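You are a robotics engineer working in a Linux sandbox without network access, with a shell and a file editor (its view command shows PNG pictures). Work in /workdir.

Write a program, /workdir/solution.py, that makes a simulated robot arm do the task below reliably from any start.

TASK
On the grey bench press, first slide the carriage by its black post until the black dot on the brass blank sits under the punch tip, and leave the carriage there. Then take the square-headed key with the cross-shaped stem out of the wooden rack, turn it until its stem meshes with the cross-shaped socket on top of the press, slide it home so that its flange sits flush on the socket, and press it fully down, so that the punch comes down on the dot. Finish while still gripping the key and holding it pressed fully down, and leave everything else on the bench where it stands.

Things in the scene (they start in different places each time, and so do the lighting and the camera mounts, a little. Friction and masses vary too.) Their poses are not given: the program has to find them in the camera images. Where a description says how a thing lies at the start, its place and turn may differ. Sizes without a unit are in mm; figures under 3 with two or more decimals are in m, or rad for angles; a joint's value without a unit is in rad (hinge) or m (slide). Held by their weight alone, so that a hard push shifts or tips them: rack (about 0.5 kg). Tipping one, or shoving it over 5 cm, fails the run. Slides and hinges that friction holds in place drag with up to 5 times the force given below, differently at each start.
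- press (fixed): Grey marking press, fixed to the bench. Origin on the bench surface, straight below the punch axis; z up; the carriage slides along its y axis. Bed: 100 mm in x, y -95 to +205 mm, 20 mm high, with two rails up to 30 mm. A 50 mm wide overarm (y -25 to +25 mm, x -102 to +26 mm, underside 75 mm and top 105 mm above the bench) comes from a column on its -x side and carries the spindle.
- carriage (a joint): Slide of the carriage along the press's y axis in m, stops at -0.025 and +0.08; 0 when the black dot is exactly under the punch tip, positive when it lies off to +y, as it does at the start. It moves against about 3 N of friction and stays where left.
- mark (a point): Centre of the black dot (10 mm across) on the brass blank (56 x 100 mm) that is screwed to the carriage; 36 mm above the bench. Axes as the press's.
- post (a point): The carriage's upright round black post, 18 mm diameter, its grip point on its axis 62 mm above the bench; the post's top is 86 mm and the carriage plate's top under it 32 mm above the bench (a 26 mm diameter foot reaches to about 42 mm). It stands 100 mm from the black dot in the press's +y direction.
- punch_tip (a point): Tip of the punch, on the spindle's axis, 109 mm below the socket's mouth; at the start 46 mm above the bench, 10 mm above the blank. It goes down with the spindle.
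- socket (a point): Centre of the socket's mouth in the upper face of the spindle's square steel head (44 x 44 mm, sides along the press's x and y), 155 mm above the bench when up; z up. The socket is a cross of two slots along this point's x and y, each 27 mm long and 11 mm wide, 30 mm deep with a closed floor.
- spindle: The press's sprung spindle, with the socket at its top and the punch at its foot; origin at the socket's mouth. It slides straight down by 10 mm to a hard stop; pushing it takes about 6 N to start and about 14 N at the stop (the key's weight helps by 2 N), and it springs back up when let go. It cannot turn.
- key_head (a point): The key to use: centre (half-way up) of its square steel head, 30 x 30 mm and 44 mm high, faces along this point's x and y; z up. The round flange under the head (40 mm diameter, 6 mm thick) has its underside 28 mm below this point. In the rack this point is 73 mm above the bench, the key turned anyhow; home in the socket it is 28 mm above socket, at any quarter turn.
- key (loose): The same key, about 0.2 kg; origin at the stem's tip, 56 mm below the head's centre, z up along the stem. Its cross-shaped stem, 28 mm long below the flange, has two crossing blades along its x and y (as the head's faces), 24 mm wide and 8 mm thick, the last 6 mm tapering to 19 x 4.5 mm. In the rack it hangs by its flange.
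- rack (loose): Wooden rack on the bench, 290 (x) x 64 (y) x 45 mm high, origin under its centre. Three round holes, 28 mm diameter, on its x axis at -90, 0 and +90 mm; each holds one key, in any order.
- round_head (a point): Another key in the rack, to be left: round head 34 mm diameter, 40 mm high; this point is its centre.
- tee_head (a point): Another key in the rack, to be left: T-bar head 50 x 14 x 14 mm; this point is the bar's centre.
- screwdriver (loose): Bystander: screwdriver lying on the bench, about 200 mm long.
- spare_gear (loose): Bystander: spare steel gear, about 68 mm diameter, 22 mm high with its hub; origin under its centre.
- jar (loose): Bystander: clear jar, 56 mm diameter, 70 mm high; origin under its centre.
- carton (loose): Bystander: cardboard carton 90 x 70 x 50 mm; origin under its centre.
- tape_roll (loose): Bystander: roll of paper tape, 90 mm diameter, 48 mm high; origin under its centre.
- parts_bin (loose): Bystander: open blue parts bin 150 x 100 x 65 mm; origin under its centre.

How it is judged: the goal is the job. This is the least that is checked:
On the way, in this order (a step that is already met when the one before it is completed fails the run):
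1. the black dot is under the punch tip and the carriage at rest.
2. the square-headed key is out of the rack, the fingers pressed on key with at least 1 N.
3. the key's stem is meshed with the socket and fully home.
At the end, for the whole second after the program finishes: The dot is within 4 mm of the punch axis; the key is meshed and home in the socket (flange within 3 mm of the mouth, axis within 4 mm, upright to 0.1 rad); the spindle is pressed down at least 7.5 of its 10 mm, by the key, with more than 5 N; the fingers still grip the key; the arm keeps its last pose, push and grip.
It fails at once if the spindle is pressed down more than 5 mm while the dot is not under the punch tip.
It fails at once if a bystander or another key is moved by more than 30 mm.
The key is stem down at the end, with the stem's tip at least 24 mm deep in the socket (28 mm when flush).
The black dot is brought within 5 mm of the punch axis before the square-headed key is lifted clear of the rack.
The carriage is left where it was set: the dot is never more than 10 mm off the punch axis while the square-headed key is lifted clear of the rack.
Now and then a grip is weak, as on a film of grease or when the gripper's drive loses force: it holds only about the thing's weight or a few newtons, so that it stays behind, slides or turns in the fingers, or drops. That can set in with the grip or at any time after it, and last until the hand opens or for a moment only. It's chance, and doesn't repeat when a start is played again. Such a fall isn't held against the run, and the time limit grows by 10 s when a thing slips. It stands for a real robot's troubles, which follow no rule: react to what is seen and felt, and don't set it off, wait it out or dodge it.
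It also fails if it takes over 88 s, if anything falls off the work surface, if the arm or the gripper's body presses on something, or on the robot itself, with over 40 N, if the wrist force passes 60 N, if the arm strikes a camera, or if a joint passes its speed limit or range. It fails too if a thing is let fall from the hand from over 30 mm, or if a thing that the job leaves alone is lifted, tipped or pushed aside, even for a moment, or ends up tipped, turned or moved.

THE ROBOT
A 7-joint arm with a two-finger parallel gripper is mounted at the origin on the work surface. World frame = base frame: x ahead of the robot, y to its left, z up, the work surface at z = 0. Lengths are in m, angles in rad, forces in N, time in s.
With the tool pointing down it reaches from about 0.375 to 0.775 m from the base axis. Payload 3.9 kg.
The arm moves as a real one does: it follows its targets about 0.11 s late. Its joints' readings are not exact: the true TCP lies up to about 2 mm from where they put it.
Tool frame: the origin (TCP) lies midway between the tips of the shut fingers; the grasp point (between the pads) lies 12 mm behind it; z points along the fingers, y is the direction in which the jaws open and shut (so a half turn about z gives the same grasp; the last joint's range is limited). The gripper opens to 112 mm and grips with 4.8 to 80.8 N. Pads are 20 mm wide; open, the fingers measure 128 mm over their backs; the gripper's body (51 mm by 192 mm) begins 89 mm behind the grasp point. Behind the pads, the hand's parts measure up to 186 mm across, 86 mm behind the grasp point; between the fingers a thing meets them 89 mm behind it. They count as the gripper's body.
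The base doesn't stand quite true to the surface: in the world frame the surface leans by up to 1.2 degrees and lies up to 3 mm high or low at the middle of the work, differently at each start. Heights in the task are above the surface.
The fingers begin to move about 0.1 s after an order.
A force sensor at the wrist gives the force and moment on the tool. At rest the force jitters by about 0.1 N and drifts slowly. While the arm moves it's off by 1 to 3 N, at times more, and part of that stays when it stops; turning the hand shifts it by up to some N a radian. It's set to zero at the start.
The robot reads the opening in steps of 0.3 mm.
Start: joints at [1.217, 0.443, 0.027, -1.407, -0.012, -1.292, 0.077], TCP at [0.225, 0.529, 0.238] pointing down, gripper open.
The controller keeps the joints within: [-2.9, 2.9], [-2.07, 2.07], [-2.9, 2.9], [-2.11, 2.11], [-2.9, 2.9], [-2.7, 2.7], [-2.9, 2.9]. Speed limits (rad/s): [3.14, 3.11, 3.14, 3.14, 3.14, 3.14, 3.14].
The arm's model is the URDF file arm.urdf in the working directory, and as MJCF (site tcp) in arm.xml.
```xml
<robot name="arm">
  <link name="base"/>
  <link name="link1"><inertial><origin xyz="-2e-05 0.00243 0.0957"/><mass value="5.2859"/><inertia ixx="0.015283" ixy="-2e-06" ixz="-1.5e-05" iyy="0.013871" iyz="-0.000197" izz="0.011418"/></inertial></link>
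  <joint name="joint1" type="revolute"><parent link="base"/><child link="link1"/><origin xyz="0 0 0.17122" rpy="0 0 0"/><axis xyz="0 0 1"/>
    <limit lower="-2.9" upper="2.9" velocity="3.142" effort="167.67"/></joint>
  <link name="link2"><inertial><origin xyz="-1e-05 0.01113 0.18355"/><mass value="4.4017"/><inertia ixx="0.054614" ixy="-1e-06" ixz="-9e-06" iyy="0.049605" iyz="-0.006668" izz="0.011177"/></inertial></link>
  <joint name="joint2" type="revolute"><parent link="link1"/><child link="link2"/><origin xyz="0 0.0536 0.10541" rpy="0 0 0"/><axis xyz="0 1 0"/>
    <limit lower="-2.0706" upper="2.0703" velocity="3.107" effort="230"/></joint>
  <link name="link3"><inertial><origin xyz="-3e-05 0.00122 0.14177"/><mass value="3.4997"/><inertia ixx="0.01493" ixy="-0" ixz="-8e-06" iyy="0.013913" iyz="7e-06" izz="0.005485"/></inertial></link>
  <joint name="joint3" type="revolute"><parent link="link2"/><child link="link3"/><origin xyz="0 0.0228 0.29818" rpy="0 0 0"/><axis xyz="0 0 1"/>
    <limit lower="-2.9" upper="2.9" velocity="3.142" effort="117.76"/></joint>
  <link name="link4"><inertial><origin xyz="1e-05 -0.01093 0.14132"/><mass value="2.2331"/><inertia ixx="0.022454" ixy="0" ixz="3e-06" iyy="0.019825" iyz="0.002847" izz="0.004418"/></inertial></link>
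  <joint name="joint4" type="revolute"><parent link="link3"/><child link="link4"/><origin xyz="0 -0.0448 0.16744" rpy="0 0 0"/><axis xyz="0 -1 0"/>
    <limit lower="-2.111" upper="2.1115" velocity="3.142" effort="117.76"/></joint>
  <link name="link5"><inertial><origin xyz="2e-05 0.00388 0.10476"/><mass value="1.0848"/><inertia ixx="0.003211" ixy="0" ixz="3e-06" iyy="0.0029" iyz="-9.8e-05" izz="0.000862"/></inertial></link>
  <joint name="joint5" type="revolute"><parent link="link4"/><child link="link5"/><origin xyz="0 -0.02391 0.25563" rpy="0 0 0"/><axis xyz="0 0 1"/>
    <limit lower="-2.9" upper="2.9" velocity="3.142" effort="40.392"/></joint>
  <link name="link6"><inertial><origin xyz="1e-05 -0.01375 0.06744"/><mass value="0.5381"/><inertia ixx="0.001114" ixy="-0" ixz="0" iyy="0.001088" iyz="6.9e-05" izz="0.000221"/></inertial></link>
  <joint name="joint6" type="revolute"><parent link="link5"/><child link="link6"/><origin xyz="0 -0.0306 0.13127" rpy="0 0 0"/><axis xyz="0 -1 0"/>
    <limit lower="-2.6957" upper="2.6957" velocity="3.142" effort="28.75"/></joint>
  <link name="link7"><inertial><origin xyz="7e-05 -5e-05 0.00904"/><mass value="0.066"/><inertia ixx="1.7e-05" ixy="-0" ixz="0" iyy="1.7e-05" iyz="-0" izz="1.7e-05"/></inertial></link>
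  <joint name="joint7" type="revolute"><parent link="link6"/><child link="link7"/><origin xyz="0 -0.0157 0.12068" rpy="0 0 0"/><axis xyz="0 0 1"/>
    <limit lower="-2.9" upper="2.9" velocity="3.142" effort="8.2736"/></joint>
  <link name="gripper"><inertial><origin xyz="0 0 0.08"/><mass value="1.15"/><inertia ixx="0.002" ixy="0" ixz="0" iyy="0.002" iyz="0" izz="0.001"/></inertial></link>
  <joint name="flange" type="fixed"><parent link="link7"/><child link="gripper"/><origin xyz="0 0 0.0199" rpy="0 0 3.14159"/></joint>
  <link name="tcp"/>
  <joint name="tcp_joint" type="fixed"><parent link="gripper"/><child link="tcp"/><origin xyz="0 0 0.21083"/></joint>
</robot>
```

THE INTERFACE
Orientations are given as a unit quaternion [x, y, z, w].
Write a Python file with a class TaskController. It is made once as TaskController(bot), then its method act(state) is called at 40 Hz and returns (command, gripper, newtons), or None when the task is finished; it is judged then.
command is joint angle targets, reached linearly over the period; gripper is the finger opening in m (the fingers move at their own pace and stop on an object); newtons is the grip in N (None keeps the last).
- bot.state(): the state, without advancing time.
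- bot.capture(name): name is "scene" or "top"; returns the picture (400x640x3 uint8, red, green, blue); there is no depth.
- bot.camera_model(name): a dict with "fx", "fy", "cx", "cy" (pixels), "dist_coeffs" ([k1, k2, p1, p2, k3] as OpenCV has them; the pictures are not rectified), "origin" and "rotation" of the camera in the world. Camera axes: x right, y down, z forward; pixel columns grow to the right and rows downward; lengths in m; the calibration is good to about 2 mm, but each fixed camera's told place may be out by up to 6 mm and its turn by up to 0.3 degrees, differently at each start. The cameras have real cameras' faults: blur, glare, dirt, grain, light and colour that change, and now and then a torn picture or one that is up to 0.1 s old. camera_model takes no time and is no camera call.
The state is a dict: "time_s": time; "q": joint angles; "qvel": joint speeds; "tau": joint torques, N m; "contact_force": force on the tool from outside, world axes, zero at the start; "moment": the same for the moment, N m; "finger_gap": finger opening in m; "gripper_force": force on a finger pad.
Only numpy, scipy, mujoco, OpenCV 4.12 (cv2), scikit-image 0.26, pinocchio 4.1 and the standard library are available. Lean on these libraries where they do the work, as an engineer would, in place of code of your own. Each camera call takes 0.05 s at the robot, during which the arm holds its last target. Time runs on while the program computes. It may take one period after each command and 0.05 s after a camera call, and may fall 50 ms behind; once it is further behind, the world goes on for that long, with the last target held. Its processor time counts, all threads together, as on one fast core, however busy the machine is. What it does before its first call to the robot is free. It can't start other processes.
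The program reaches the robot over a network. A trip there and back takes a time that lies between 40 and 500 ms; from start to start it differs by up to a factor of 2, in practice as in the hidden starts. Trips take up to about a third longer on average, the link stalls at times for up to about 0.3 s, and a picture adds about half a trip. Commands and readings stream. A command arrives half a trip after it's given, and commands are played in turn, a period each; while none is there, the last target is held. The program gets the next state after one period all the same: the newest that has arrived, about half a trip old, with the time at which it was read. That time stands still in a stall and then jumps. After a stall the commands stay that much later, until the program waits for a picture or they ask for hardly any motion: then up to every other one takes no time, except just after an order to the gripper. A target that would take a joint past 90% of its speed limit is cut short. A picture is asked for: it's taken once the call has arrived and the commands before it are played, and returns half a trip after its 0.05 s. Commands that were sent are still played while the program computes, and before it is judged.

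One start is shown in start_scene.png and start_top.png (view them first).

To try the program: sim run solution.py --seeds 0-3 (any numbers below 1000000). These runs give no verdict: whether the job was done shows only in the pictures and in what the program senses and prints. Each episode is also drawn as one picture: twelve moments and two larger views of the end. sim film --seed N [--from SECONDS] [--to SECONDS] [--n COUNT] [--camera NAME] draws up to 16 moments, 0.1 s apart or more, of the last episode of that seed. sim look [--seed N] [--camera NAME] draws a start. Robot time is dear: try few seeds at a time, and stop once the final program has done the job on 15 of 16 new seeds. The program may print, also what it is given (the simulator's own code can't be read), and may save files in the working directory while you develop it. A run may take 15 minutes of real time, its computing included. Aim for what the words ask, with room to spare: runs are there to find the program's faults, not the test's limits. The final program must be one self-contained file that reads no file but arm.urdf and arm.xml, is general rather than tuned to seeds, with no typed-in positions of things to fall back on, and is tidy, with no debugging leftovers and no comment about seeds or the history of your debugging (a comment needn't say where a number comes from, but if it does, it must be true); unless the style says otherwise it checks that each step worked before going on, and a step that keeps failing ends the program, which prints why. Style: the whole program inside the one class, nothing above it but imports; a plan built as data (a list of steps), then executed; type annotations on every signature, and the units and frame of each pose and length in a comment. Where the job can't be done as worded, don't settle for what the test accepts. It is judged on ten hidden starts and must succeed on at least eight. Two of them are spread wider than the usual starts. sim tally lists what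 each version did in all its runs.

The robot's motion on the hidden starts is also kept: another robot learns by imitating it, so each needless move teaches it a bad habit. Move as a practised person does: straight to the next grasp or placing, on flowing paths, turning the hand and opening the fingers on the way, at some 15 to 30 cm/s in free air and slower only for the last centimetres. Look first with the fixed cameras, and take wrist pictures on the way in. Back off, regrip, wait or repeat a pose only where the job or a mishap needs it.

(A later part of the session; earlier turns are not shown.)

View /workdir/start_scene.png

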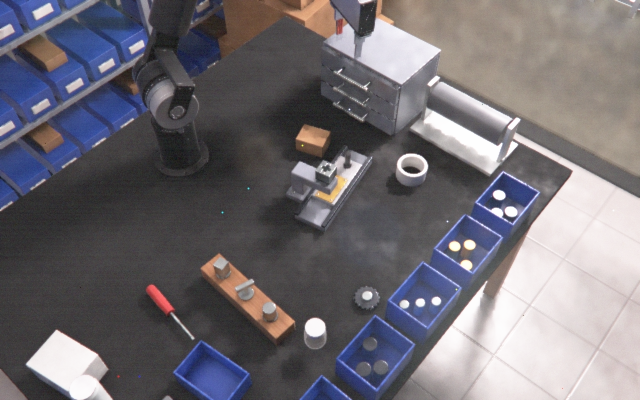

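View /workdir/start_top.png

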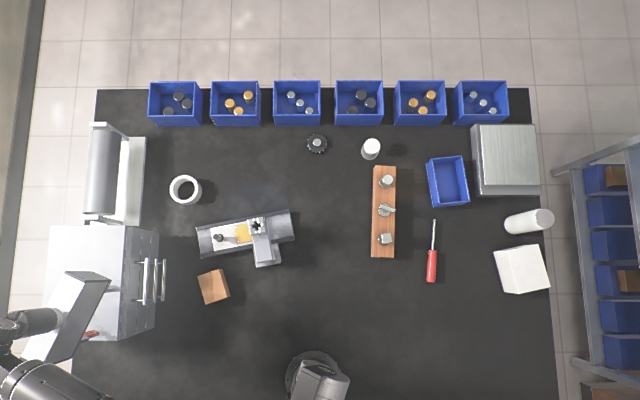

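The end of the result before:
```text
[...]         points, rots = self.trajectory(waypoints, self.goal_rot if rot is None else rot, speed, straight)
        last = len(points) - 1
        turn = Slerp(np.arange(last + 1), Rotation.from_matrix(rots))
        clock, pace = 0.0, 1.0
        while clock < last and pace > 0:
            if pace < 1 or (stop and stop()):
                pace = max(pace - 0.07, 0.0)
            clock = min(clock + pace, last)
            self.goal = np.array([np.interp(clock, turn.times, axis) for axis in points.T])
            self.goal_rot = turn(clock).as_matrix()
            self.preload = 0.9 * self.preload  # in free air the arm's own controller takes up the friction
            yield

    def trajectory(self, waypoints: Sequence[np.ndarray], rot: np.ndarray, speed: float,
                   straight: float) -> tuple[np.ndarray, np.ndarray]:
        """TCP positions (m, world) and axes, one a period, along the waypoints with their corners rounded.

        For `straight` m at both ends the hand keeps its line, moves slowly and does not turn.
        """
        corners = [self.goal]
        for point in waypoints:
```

```bash
cd /workdir && cat -n solution.py | sed -n 1,420p
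```

```bash
cd /workdir && cat -n solution.py | sed -n 420,720p
```

```bash
cd /workdir && cat -n solution.py | sed -n 720,1000p; cat dev/log.py dev/fault.py
```

```text
     1	import itertools
     2	from collections import deque
     3	from typing import Any, Callable, Generator, NamedTuple, Optional, Sequence
     4	
     5	import cv2
     6	import mujoco
     7	import numpy as np
     8	from scipy.optimize import least_squares, lsq_linear
     9	from scipy.spatial.transform import Rotation, Slerp
    10	
    11	
    12	class TaskController:
    13	    """Sets the press's carriage, then fits the square-headed key into the socket and presses it down.
    14	
    15	    Units are m, rad, N and s, and poses are in the world frame, unless a comment says otherwise.
    16	    Outlines of the press and the rack are fitted to both cameras at once, together with the
    17	    cameras' own errors and the bench's lean. Gripping the post corrects that fit by touch, and
    18	    the key goes in by feel. Motions are generators that yield once per control period.
    19	    """
    20	
    21	    class Step(NamedTuple):
    22	        name: str
    23	        run: Callable[[], Generator]
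    24	        tries: int
    25	
    26	    class Setback(Exception):
    27	        """A step's check failed; the plan goes on at the step named by resume (None: give up)."""
    28	
    29	        def __init__(self, why: str, resume: Optional[str]) -> None:
    30	            super().__init__(why)
    31	            self.resume = resume
    32	
    33	    class Edges(NamedTuple):
    34	        """Where one camera sees a body's outline."""
    35	        camera: str
    36	        body: str
    37	        points: np.ndarray  # on the outline, m, body frame
    38	        pixels: np.ndarray  # where they were seen, px
    39	        normals: np.ndarray  # unit vectors across the outline, in the picture
    40	        spread: np.ndarray  # standard deviation along the normals, px
    41	
    42	    PERIOD = 0.025  # s
    43	    CAMERAS = ("top", "scene")
    44	    MID_REACH = 0.575  # m from the base axis
    45	    UP = np.array([0.0, 0.0, 1.0])
    46	    DOWN = np.array([[0.0, 1.0, 0.0], [1.0, 0.0, 0.0], [0.0, 0.0, -1.0]])  # tool pointing down, jaws along x
    47	
    48	    # Layout of the scene vector, which holds all that is estimated.
    49	    CAMERA_ERROR = {"top": slice(0, 6), "scene": slice(6, 12)}  # shift (m, world), turn (rad, camera frame)
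    50	    BENCH = slice(12, 15)  # height at mid reach on the x axis (m), slopes along world x and y
    51	    PRESS = [15, 16, 17]  # x, y (m), yaw (rad), world
    52	    SLIDE = 18  # the dot's offset from the punch, m along the press's y
    53	    RACK = [19, 20, 21]  # x, y (m), yaw (rad), world
    54	    KEY = [22, 23, 24]  # x, y (m), yaw (rad), rack frame
    55	    FALLEN = [25, 26, 27]  # a fallen key's head: x, y (m), and its heading from stem to head (rad), world
    56	    PRIOR = np.array(([0.003] * 3 + [0.002] * 3) * 2 + [0.0017, 0.009, 0.009] + [1.0] * 13)  # standard deviations
    57	
    58	    # Boxes (x0, x1, y0, y1, z0, z1) in mm, in each body's frame, whose origin is on the bench.
    59	    # Sizes that the task does not give were measured in the cameras' pictures.
    60	    BOXES = {
    61	        "press": [(-38, 38, -95, 205, 0, 20), (-50, -38, -95, 205, 0, 30), (38, 50, -95, 205, 0, 30),
    62	                  (-112, -50, -40, 40, 0, 20), (-101, 25.5, -24.3, 24.3, 75, 105), (-22, 22, -22, 22, 125, 155)],
    63	        "carriage": [(-37.5, 37.5, -50, 125, 20, 32), (-28, 28, -50, 50, 32, 36)],
    64	        "rack": [(-145, 145, -32, 32, 0, 45)],
    65	        "square": [(-15, 15, -15, 15, 51, 95)],
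    66	        "tee": [(-25, 25, -7, 7, 81, 95)],
    67	        "seated": [(-15, 15, -15, 15, 161, 205)],  # the key's head when the key is home, press frame
    68	        "fallen": [(-22, 22, -15, 15, -15, 15), (-55, -28, -11.5, 11.5, -4, 4)],  # origin in the head, x along the key
    69	    }
    70	    SCREENS = {  # column, spindle and post: they hide edges but are not fitted
    71	        "press": [(-102, -58, -25, 25, 20, 75), (-12, 12, -12, 12, 46, 125)],
    72	        "carriage": [(-9, 9, 91, 109, 32, 85)],
    73	    }
    74	    HAND = [(-26, 26, -96, 96, -211, -98), (-11, 11, -24, 24, -98, 0)]  # body and fingers, mm, tool frame
    75	    SWEPT = [(-26, 26, -96, 96, -211, -98), (-10, 10, -32, 32, -98, 0), (-50, 50, -50, 50, -380, -211)]  # open, with wrist
    76	    HOLES = (-0.09, 0.0, 0.09)  # m along the rack's x
    77	
    78	    POST_GRIP = np.array([0.0, 0.1, 0.055])  # TCP on the post, m, carriage frame
    79	    SOCKET = np.array([0.0, 0.0, 0.155])  # the socket's mouth, m, press frame
    80	    RACKED_TIP = 0.017  # the stem's tip above the bench, key in the rack, m
    81	    TIP_TO_TCP = 0.043  # the TCP above the stem's tip when the key is gripped, m
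    82	    TIP_TO_HEAD = 0.056  # m
    83	    LYING_HEIGHT, LYING_PITCH = 0.0174, 0.113  # of a key's head resting on its edge and the flange: m, rad
    84	    POST_WIDTH, HEAD_WIDTH = 0.018, 0.030  # m
    85	    STEM, STROKE = 0.028, 0.010  # the stem's length and the spindle's travel, m
    86	    OVER_PRESS = 0.185  # height above the bench at which the TCP or the stem's tip crosses the press, m
    87	    HOVER = 0.008  # the stem's tip above the mouth when the descent by feel begins, m
    88	    STRAIGHT = 0.04  # how far the hand keeps its line when leaving or nearing a thing, m
    89	    ROOM = 0.028  # extra finger opening when closing in on a thing, m
    90	
    91	    FREE_SPEED, NEAR_SPEED, FEEL_SPEED = 0.30, 0.07, 0.03  # m/s
    92	    ACCELERATION = 0.6  # m/s^2
    93	    TURN_SPEED = 1.2  # rad/s
    94	    LIGHT_GRIP, FIRM_GRIP = 6.0, 70.0  # N
    95	    TOUCH, PUSH = 3.5, 19.0  # axial force that means contact, and the spindle on its stop, N
    96	    STIFFNESS = np.array([7000.0, 7000.0, 11000.0])  # of the arm in contact, sideways and upright, N/m
    97	    JOINT_FRICTION = np.array([14.0, 18.0, 6.5, 6.5, 1.9, 1.45, 0.6])  # N m
    98	    JOINT_STIFFNESS = np.array([2500.0, 3700.0, 1700.0, 1700.0, 550.0, 430.0, 200.0])  # N m/rad
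    99	    SLIDE_TOLERANCE = 0.0018  # m
   100	    # Places tried in turn when the stem misses the socket, m along the press's x and y.
   101	    SEARCH = 0.001 * np.array([(0, 4.5), (0, -4.5), (4.5, 0), (-4.5, 0), (4.5, 5), (-4.5, 5), (-4.5, -5), (4.5, -5),
   102	                               (0, -9.5), (0, 9.5)])
   103	
   104	    def __init__(self, bot: Any) -> None:
   105	        self.model = mujoco.MjModel.from_xml_path("arm.xml")
   106	        self.data = mujoco.MjData(self.model)
   107	        self.outlines = self.build_outlines()
   108	        self.bot = bot
   109	        self.cameras = {name: bot.camera_model(name) for name in self.CAMERAS}
   110	        self.pictures: dict[str, list[np.ndarray]] = {name: [] for name in self.CAMERAS}
   111	        self.views: dict[str, dict[str, Any]] = {}
   112	        self.first_views: dict[str, dict[str, Any]] = {}  # before anything was moved
   113	        self.scene = np.zeros(len(self.PRIOR))
   114	        self.covariance = np.diag(self.PRIOR ** 2)
   115	
   116	        self.state = bot.state()
   117	        self.q = np.array(self.state["q"])
   118	        self.preload = np.zeros(7)  # added to the joint targets against friction, rad
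   119	        self.tcp, self.tcp_rot = self.forward(self.q)  # as measured
   120	        self.goal, self.goal_rot = self.tcp, self.tcp_rot  # as commanded
   121	        self.lookout = self.tcp, self.tcp_rot  # from here the arm hides nothing
   122	        self.opening, self.grip = float(self.state["finger_gap"]), self.LIGHT_GRIP
   123	        self.forces: deque[np.ndarray] = deque(maxlen=8)  # newest wrist forces, N, world
   124	        self.goals = deque([self.goal] * 80, maxlen=80)  # newest commanded positions, one a period
   125	        self.lags = deque([20], maxlen=40)  # periods from a command until the readings show it
   126	        self.stale = 0  # periods since the last fresh reading
   127	        self.unloaded = np.zeros(3)  # wrist force just before the expected contact, N, world
   128	        self.tip = np.zeros(3)  # the gripped stem's tip, m, tool frame
   129	        self.key_rot = np.eye(3)  # the gripped key's axes, tool frame
   130	        self.held_at = self.tcp  # where the TCP was when the key was last felt in the fingers
   131	        self.seat = 0.0  # the depth at which the key last came to rest, m
   132	        self.misses = 0  # places tried beside the socket
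   133	        self.fallen = False  # whether the key lies on the bench, or was picked up from it
   134	
   135	        self.plan = [
   136	            self.Step("survey", self.survey, 5),
   137	            self.Step("reach post", self.reach_post, 3),
   138	            self.Step("grip post", self.grip_post, 4),
   139	            self.Step("slide carriage", self.slide_carriage, 6),
   140	            self.Step("reach key", self.reach_key, 4),
   141	            self.Step("grip key", self.grip_key, 4),
   142	            self.Step("carry key", self.carry_key, 4),
   143	            self.Step("insert key", self.insert_key, len(self.SEARCH) + 4),
   144	            self.Step("press key", self.press_key, 4),
   145	        ]
   146	        self.job = self.execute()
   147	
   148	    def act(self, state: dict[str, Any]) -> Optional[tuple[np.ndarray, float, float]]:
   149	        self.sense(state)
   150	        try:
   151	            next(self.job)
   152	        except StopIteration:
   153	            return None
   154	        self.goals.append(self.goal)
   155	        self.q = self.inverse(self.q, self.goal, self.goal_rot)
   156	        return self.q + self.preload, self.opening, self.grip
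   157	
   158	    def sense(self, state: dict[str, Any]) -> None:
   159	        """Takes in a reading and, during fast moves, times how far the readings trail the commands."""
   160	        self.stale = self.stale + 1 if state["time_s"] == self.state["time_s"] else 0
   161	        self.state = state
   162	        self.tcp, self.tcp_rot = self.forward(state["q"])
   163	        self.forces.append(np.array(state["contact_force"]))
   164	        if self.holding(self.HEAD_WIDTH):
   165	            self.held_at = self.tcp
   166	        past = np.array(self.goals)[::-1]
   167	        age = int(np.linalg.norm(past[:-1] - self.tcp, axis=1).argmin())
   168	        if not self.stale and np.linalg.norm(past[age] - past[age + 1]) > 0.12 * self.PERIOD:
   169	            self.lags.append(age)
   170	
   171	    def execute(self) -> Generator:
   172	        """Runs the plan; a failed check sends it back to an earlier step, a limited number of times."""
   173	        names = [step.name for step in self.plan]
   174	        failures = dict.fromkeys(names, 0)
   175	        index = 0
   176	        while index < len(self.plan):
   177	            step = self.plan[index]
   178	            try:
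   179	                yield from step.run()
   180	                index += 1
   181	            except self.Setback as setback:
   182	                failures[step.name] += 1
   183	                print(f"{self.state['time_s']:.1f} s, {step.name}: {setback}")
   184	                if setback.resume is None or failures[step.name] >= step.tries:
   185	                    print(f"Giving up at '{step.name}': {setback}")
   186	                    return
   187	                index = names.index(setback.resume)
   188	        print(f"Done: the stem's tip is {self.depth() * 1000:.1f} mm below the raised socket's mouth, "
   189	              f"pressed with {self.load()[2]:.0f} N.")
   190	
   191	    # ------------------------------------------------------------------ the steps
   192	
   193	    def survey(self) -> Generator:
   194	        """Finds the press, its carriage, the rack and the square-headed key; each try adds pictures."""
   195	        yield
   196	        for name in self.CAMERAS:
   197	            self.look(name, keep=True)
   198	        guesses = {name: np.zeros(len(self.PRIOR)) for name in self.CAMERAS}
   199	        self.find_press(guesses)
   200	        self.find_rack(guesses)
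   201	        self.scene = guesses["top"]
   202	        self.adjust([self.measure(n, guesses[n], b) for n in self.CAMERAS for b in ("press", "rack")])
   203	        self.scene[self.SLIDE] = self.find_carriage(self.CAMERAS)
   204	        if self.find_key() < 0.12 / len(self.pictures["top"]):
   205	            raise self.Setback("cannot tell which key has the square head", "survey")
   206	        bodies = ("press", "carriage", "rack", "square")
   207	        for _ in range(2):
   208	            self.adjust([self.measure(n, self.scene, b) for n in self.CAMERAS for b in bodies])
   209	        for body in bodies:
   210	            if self.agreement(self.scene[None], body, self.CAMERAS)[0] < 0.18:
   211	                raise self.Setback(f"the {body} outline does not fit the pictures", "survey")
   212	        self.first_views = dict(self.views)
   213	
   214	    def reach_post(self) -> Generator:
   215	        rot, _ = self.frame(self.scene, "press")
   216	        post = self.place(self.scene, "carriage", self.POST_GRIP)
   217	        level = (self.goal + post) / 2
   218	        level[2] = self.goal[2]
   219	        self.opening = self.POST_WIDTH + self.ROOM
   220	        yield from self.move([level, post + 0.09 * rot[:, 2], post], self.nearest(rot, self.DOWN, 2))
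   221	
   222	    def grip_post(self) -> Generator:
   223	        """Grips across the slide, where the post cannot give way, and so learns where the press is."""
   224	        if not (yield from self.close_on(self.POST_WIDTH, self.LIGHT_GRIP)):
   225	            yield from self.withdraw()
   226	            self.scene[self.SLIDE] = self.find_carriage(self.CAMERAS)
   227	            raise self.Setback("the post is not between the fingers", "reach post")
   228	        self.grip = self.FIRM_GRIP
   229	        yield from self.pause(0.1)
   230	        across = self.tcp_rot[:, 1]
   231	        trials = self.scene + np.vstack([np.zeros(len(self.scene)), 1e-6 * np.eye(len(self.scene))])
   232	        seen = self.place(trials, "carriage", self.POST_GRIP) @ across
   233	        slope = (seen[1:] - seen[0]) / 1e-6
   234	        gain = self.covariance @ slope / (slope @ self.covariance @ slope + 0.0008 ** 2)
   235	        self.scene = self.scene + gain * (self.tcp @ across - seen[0])
   236	        self.covariance = self.covariance - np.outer(gain, slope @ self.covariance)
   237	
   238	    def slide_carriage(self) -> Generator:
   239	        """Moves the post by the dot's offset, creeping the last millimetres, and looks before letting go."""
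   240	        rot, _ = self.frame(self.scene, "press")
   241	        along, offset = rot[:, 1], self.scene[self.SLIDE]
   242	        way, start = -np.sign(offset) * along, self.tcp @ along
   243	        preload = self.friction_lag(-offset * along) * (abs(offset) > 0.008)
   244	        sent, speed = (self.forward(self.q + preload)[0] - self.goal) @ way, 0.0
   245	        for tick in range(int(6 / self.PERIOD)):
   246	            left = abs(offset) - (self.tcp - start * along) @ way
   247	            if left < 0.001 or self.state["finger_gap"] < self.POST_WIDTH - 0.004:
   248	                break
   249	            brisk = min(np.sqrt(0.5 * max(abs(offset) - sent - 0.002, 0.0)), 0.1)
   250	            creep = np.clip((left - self.in_flight() @ way) / 0.06, 0.0, 0.014) * (not self.stale)
   251	            speed = min(speed + 0.25 * self.PERIOD, max(brisk, creep))
   252	            sent += speed * self.PERIOD
   253	            self.goal = self.goal + way * speed * self.PERIOD
   254	            self.preload = self.preload + preload / 6 * (tick < 6)
   255	            if tick > self.lag() and not self.stale:
   256	                self.yield_to(self.load() * [1, 0, 1], 10.0)
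   257	            yield
   258	        self.look("scene")
   259	        yield
   260	        expected = offset + self.tcp @ along - start
   261	        seen = self.find_carriage(["scene"])
   262	        if abs(seen - expected) > 0.002:
   263	            self.look("top")
   264	            seen = self.find_carriage(self.CAMERAS)
   265	        slipped = abs(seen - expected) > 0.0028 or not self.holding(self.POST_WIDTH)
   266	        self.scene[self.SLIDE] = seen if slipped else (seen + expected) / 2
   267	        report = f"the dot is {self.scene[self.SLIDE] * 1000:.1f} mm off the punch"
   268	        if abs(self.scene[self.SLIDE]) <= self.SLIDE_TOLERANCE:
   269	            print(report.capitalize() + ".")
   270	        elif not slipped:
   271	            raise self.Setback(report, "slide carriage")
   272	        else:
   273	            yield from self.let_go(self.POST_WIDTH)
   274	            yield from self.move([self.place(self.scene, "carriage", self.POST_GRIP)], speed=self.NEAR_SPEED)
   275	            raise self.Setback("the post slipped; " + report, "grip post")
   276	
   277	    def reach_key(self) -> Generator:
   278	        """Lets go, crosses the press if need be, and comes down on the key with the least turn of the hand."""
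   279	        if self.fallen:
   280	            yield from self.reach_fallen_key()
   281	            return
   282	        rot, origin = self.frame(self.scene, "square")
   283	        up = rot[:, 2]
   284	        key = origin + (self.RACKED_TIP + self.TIP_TO_TCP) * up
   285	        if self.opening < self.HEAD_WIDTH + self.ROOM:
   286	            yield from self.let_go(self.HEAD_WIDTH)
   287	        height = (self.goal - origin) @ up
   288	        cruise = self.OVER_PRESS if np.linalg.norm(np.cross(self.goal - key, up)) > 0.06 else max(height - 0.03, 0.11)
   289	        yield from self.move([self.goal + max(cruise - height, 0.0) * up, origin + cruise * up, key],
   290	                             self.nearest(rot, self.DOWN, 4))
   291	
   292	    def grip_key(self) -> Generator:
   293	        if not (yield from self.close_on(self.HEAD_WIDTH, self.FIRM_GRIP)):
   294	            yield from self.recover_key(f"the fingers closed to {self.state['finger_gap'] * 1000:.0f} mm, not on the head")
   295	        yield from self.pause(0.05)
   296	        if self.grip_is_weak():
   297	            why = f"the pads press with only {self.state['gripper_force']:.0f} N"
   298	            yield from self.let_go(self.HEAD_WIDTH)
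   299	            yield from self.pause(0.3)
   300	            raise self.Setback(why, "grip key")
   301	        if self.fallen:
   302	            rot, head = self.frame(self.scene, "fallen")
   303	            self.note_grasp(head - self.TIP_TO_HEAD * rot[:, 0], rot[:, 0])
   304	        else:
   305	            rot, origin = self.frame(self.scene, "square")
   306	            self.note_grasp(origin + self.RACKED_TIP * rot[:, 2], rot[:, 2])
   307	
   308	    def carry_key(self) -> Generator:
   309	        """Lifts the key and brings it over the socket, upright and turned to mesh."""
   310	        rot, _ = self.frame(self.scene, "press")
   311	        grasp, up = self.goal, rot[:, 2]
   312	
   313	        def route(turned: np.ndarray) -> list[np.ndarray]:
   314	            hover = self.place(self.scene, "press", self.SOCKET + self.HOVER * self.UP) - turned @ self.tip
   315	            apex = hover + (self.OVER_PRESS - self.SOCKET[2] - self.HOVER) * up
   316	            return [grasp + up * ((apex - grasp) @ up), apex, hover]
   317	
   318	        turned = self.nearest(rot, self.key_rot.T, 4)
   319	        if self.fallen:
   320	            options = rot @ self.turn(np.arange(4) * np.pi / 2) @ self.key_rot.T
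   321	            costs = [self.effort(route(option), option) for option in options]
   322	            if np.isinf(min(costs)):
   323	                raise self.Setback("the arm cannot stand the key up over the socket", None)
   324	            turned = options[np.argmin(costs)]
   325	        self.misses = 0
   326	        self.preload = self.friction_lag(self.STEM * up)
   327	        yield from self.move(route(turned), turned, stop=self.key_lost)
   328	        if self.key_lost():
   329	            if not self.fallen and np.linalg.norm(self.held_at - grasp) < 2 * self.STEM:
   330	                raise self.Setback("the key stayed behind in the rack", "reach key")
   331	            yield from self.recover_key("the key fell from the fingers")
   332	
   333	    def insert_key(self) -> Generator:
   334	        """Lowers the key until it rests on something, and tells from the depth whether it is home."""
   335	        depth = self.seat = yield from self.feel_down()
   336	        if self.key_lost():
   337	            yield from self.recover_key("the key fell from the fingers")
   338	        if depth > self.STEM - 0.006:
   339	            return
   340	        up = self.frame(self.scene, "press")[0][:, 2]
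   341	        yield from self.rise(self.depth(commanded=True) - depth + 0.005)
   342	        if depth > 0.006 and (yield from self.stem_is_captive()):
   343	            yield from self.regrip_in_socket()
   344	            raise self.Setback(f"the key stopped {depth * 1000:.0f} mm deep in the socket; gripped it anew", "press key")
   345	        if self.misses == len(self.SEARCH):
   346	            raise self.Setback("the stem does not find the socket", None)
   347	        if not -0.002 < depth < 0.006:  # the key has slid in the fingers
   348	            self.tip = self.tip + self.goal_rot.T @ up * depth
   349	        aim = self.SOCKET + np.append(self.SEARCH[self.misses], 0.005)
   350	        self.misses += 1
   351	        yield from self.move([self.place(self.scene, "press", aim) - self.goal_rot @ self.tip], speed=self.FEEL_SPEED)
   352	        raise self.Setback(f"the stem landed beside the socket, at a depth of {depth * 1000:.1f} mm", "insert key")
   353	
   354	    def press_key(self) -> Generator:
   355	        """Builds up the push on the spindle's stop, and checks that it holds without the key sliding."""
   356	        up = self.frame(self.scene, "press")[0][:, 2]
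   357	        stop, steady = self.seat + self.STROKE, 0.0
   358	        for _ in range(int(6 / self.PERIOD)):
   359	            push, depth = self.load()[2], self.depth()
   360	            steady = steady + self.PERIOD if push > self.PUSH else 0.0
   361	            if steady > 0.3 or depth > stop + 0.004 or self.grip_is_weak():
   362	                break
   363	            if push < self.PUSH + 2 and not self.stale:
   364	                left = max(stop - depth, 0.0) * (push < self.PUSH) + (self.PUSH + 4 - max(push, 14.0)) / self.STIFFNESS[2]
   365	                self.goal = self.goal - up * np.clip(0.3 * (left + self.in_flight() @ up), 0.0, 0.008 * self.PERIOD)
   366	            yield
   367	        if steady > 0.3 and self.holding(self.HEAD_WIDTH) and not self.grip_is_weak():
   368	            return
   369	        why = (f"the grip gave way: {self.load()[2]:.0f} N at a depth of {self.depth() * 1000:.0f} mm, "
   370	               f"{self.state['gripper_force']:.0f} N on the pads")
   371	        yield from self.regrip_in_socket()
   372	        raise self.Setback(why, "press key")
   373	
   374	    # ------------------------------------------------------------------ touch and recovery
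   375	
   376	    def load(self) -> np.ndarray:
   377	        """Contact force on the tool, N, press axes."""
   378	        return (np.mean(list(self.forces)[-2:], axis=0) - self.unloaded) @ self.frame(self.scene, "press")[0]
   379	
   380	    def lag(self) -> int:
   381	        """Periods from a command until the readings show its effect."""
   382	        return int(np.percentile(self.lags, 25)) + self.stale + 1
   383	
   384	    def in_flight(self) -> np.ndarray:
   385	        """Motion (m, world) that is commanded but does not show in the readings yet."""
   386	        return self.goal - self.goals[-min(self.lag(), len(self.goals))]
   387	
   388	    def yield_to(self, force: np.ndarray, slack: float) -> None:
   389	        """Moves the target to relieve a force (N, press axes) down to slack (N), counting the motion in flight."""
   390	        rot, _ = self.frame(self.scene, "press")
   391	        sign = np.sign(force) * (np.abs(force) > slack)
   392	        left = (np.abs(force) - slack / 2) / self.STIFFNESS - np.maximum(sign * (self.in_flight() @ rot), 0.0)
   393	        self.goal = self.goal + rot @ (sign * np.clip(0.15 * left, 0.0, 0.0003))
   394	
   395	    def friction_lag(self, travel: np.ndarray) -> np.ndarray:
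   396	        """How far (rad) friction will hold each joint back on a move of the TCP by travel (m, world)."""
   397	        self.forward(self.state["q"])
   398	        mujoco.mj_forward(self.model, self.data)
   399	        jacobian = np.zeros((3, 7))
   400	        mujoco.mj_jacSite(self.model, self.data, jacobian, None, 0)
   401	        held = self.state["tau"] - self.data.qfrc_bias + (self.forces[-1] - self.unloaded) @ jacobian
   402	        held = np.clip(held, -self.JOINT_FRICTION, self.JOINT_FRICTION)
   403	        turn = self.inverse(self.q, self.goal + travel * min(1.0, 0.015 / np.linalg.norm(travel)), self.goal_rot) - self.q
   404	        return np.clip(turn, (-self.JOINT_FRICTION - held) / self.JOINT_STIFFNESS,
   405	                       (self.JOINT_FRICTION - held) / self.JOINT_STIFFNESS)
   406	
   407	    def depth(self, commanded: bool = False) -> float:
   408	        """The stem's tip below the raised socket's mouth, m."""
   409	        rot, origin = self.frame(self.scene, "press")
   410	        tip = (self.goal if commanded else self.tcp) + self.goal_rot @ self.tip
   411	        return float(self.SOCKET[2] - (tip - origin) @ rot[:, 2])
   412	
   413	    def holding(self, width: float) -> bool:
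   414	        return abs(self.state["finger_gap"] - width) < 0.0025 and self.state["gripper_force"] > 0.5
   415	
   416	    def grip_is_weak(self) -> bool:
   417	        return self.state["gripper_force"] < 0.6 * self.grip
   418	
   419	    def key_lost(self) -> bool:
   420	        return self.state["finger_gap"] < self.HEAD_WIDTH - 0.006
```

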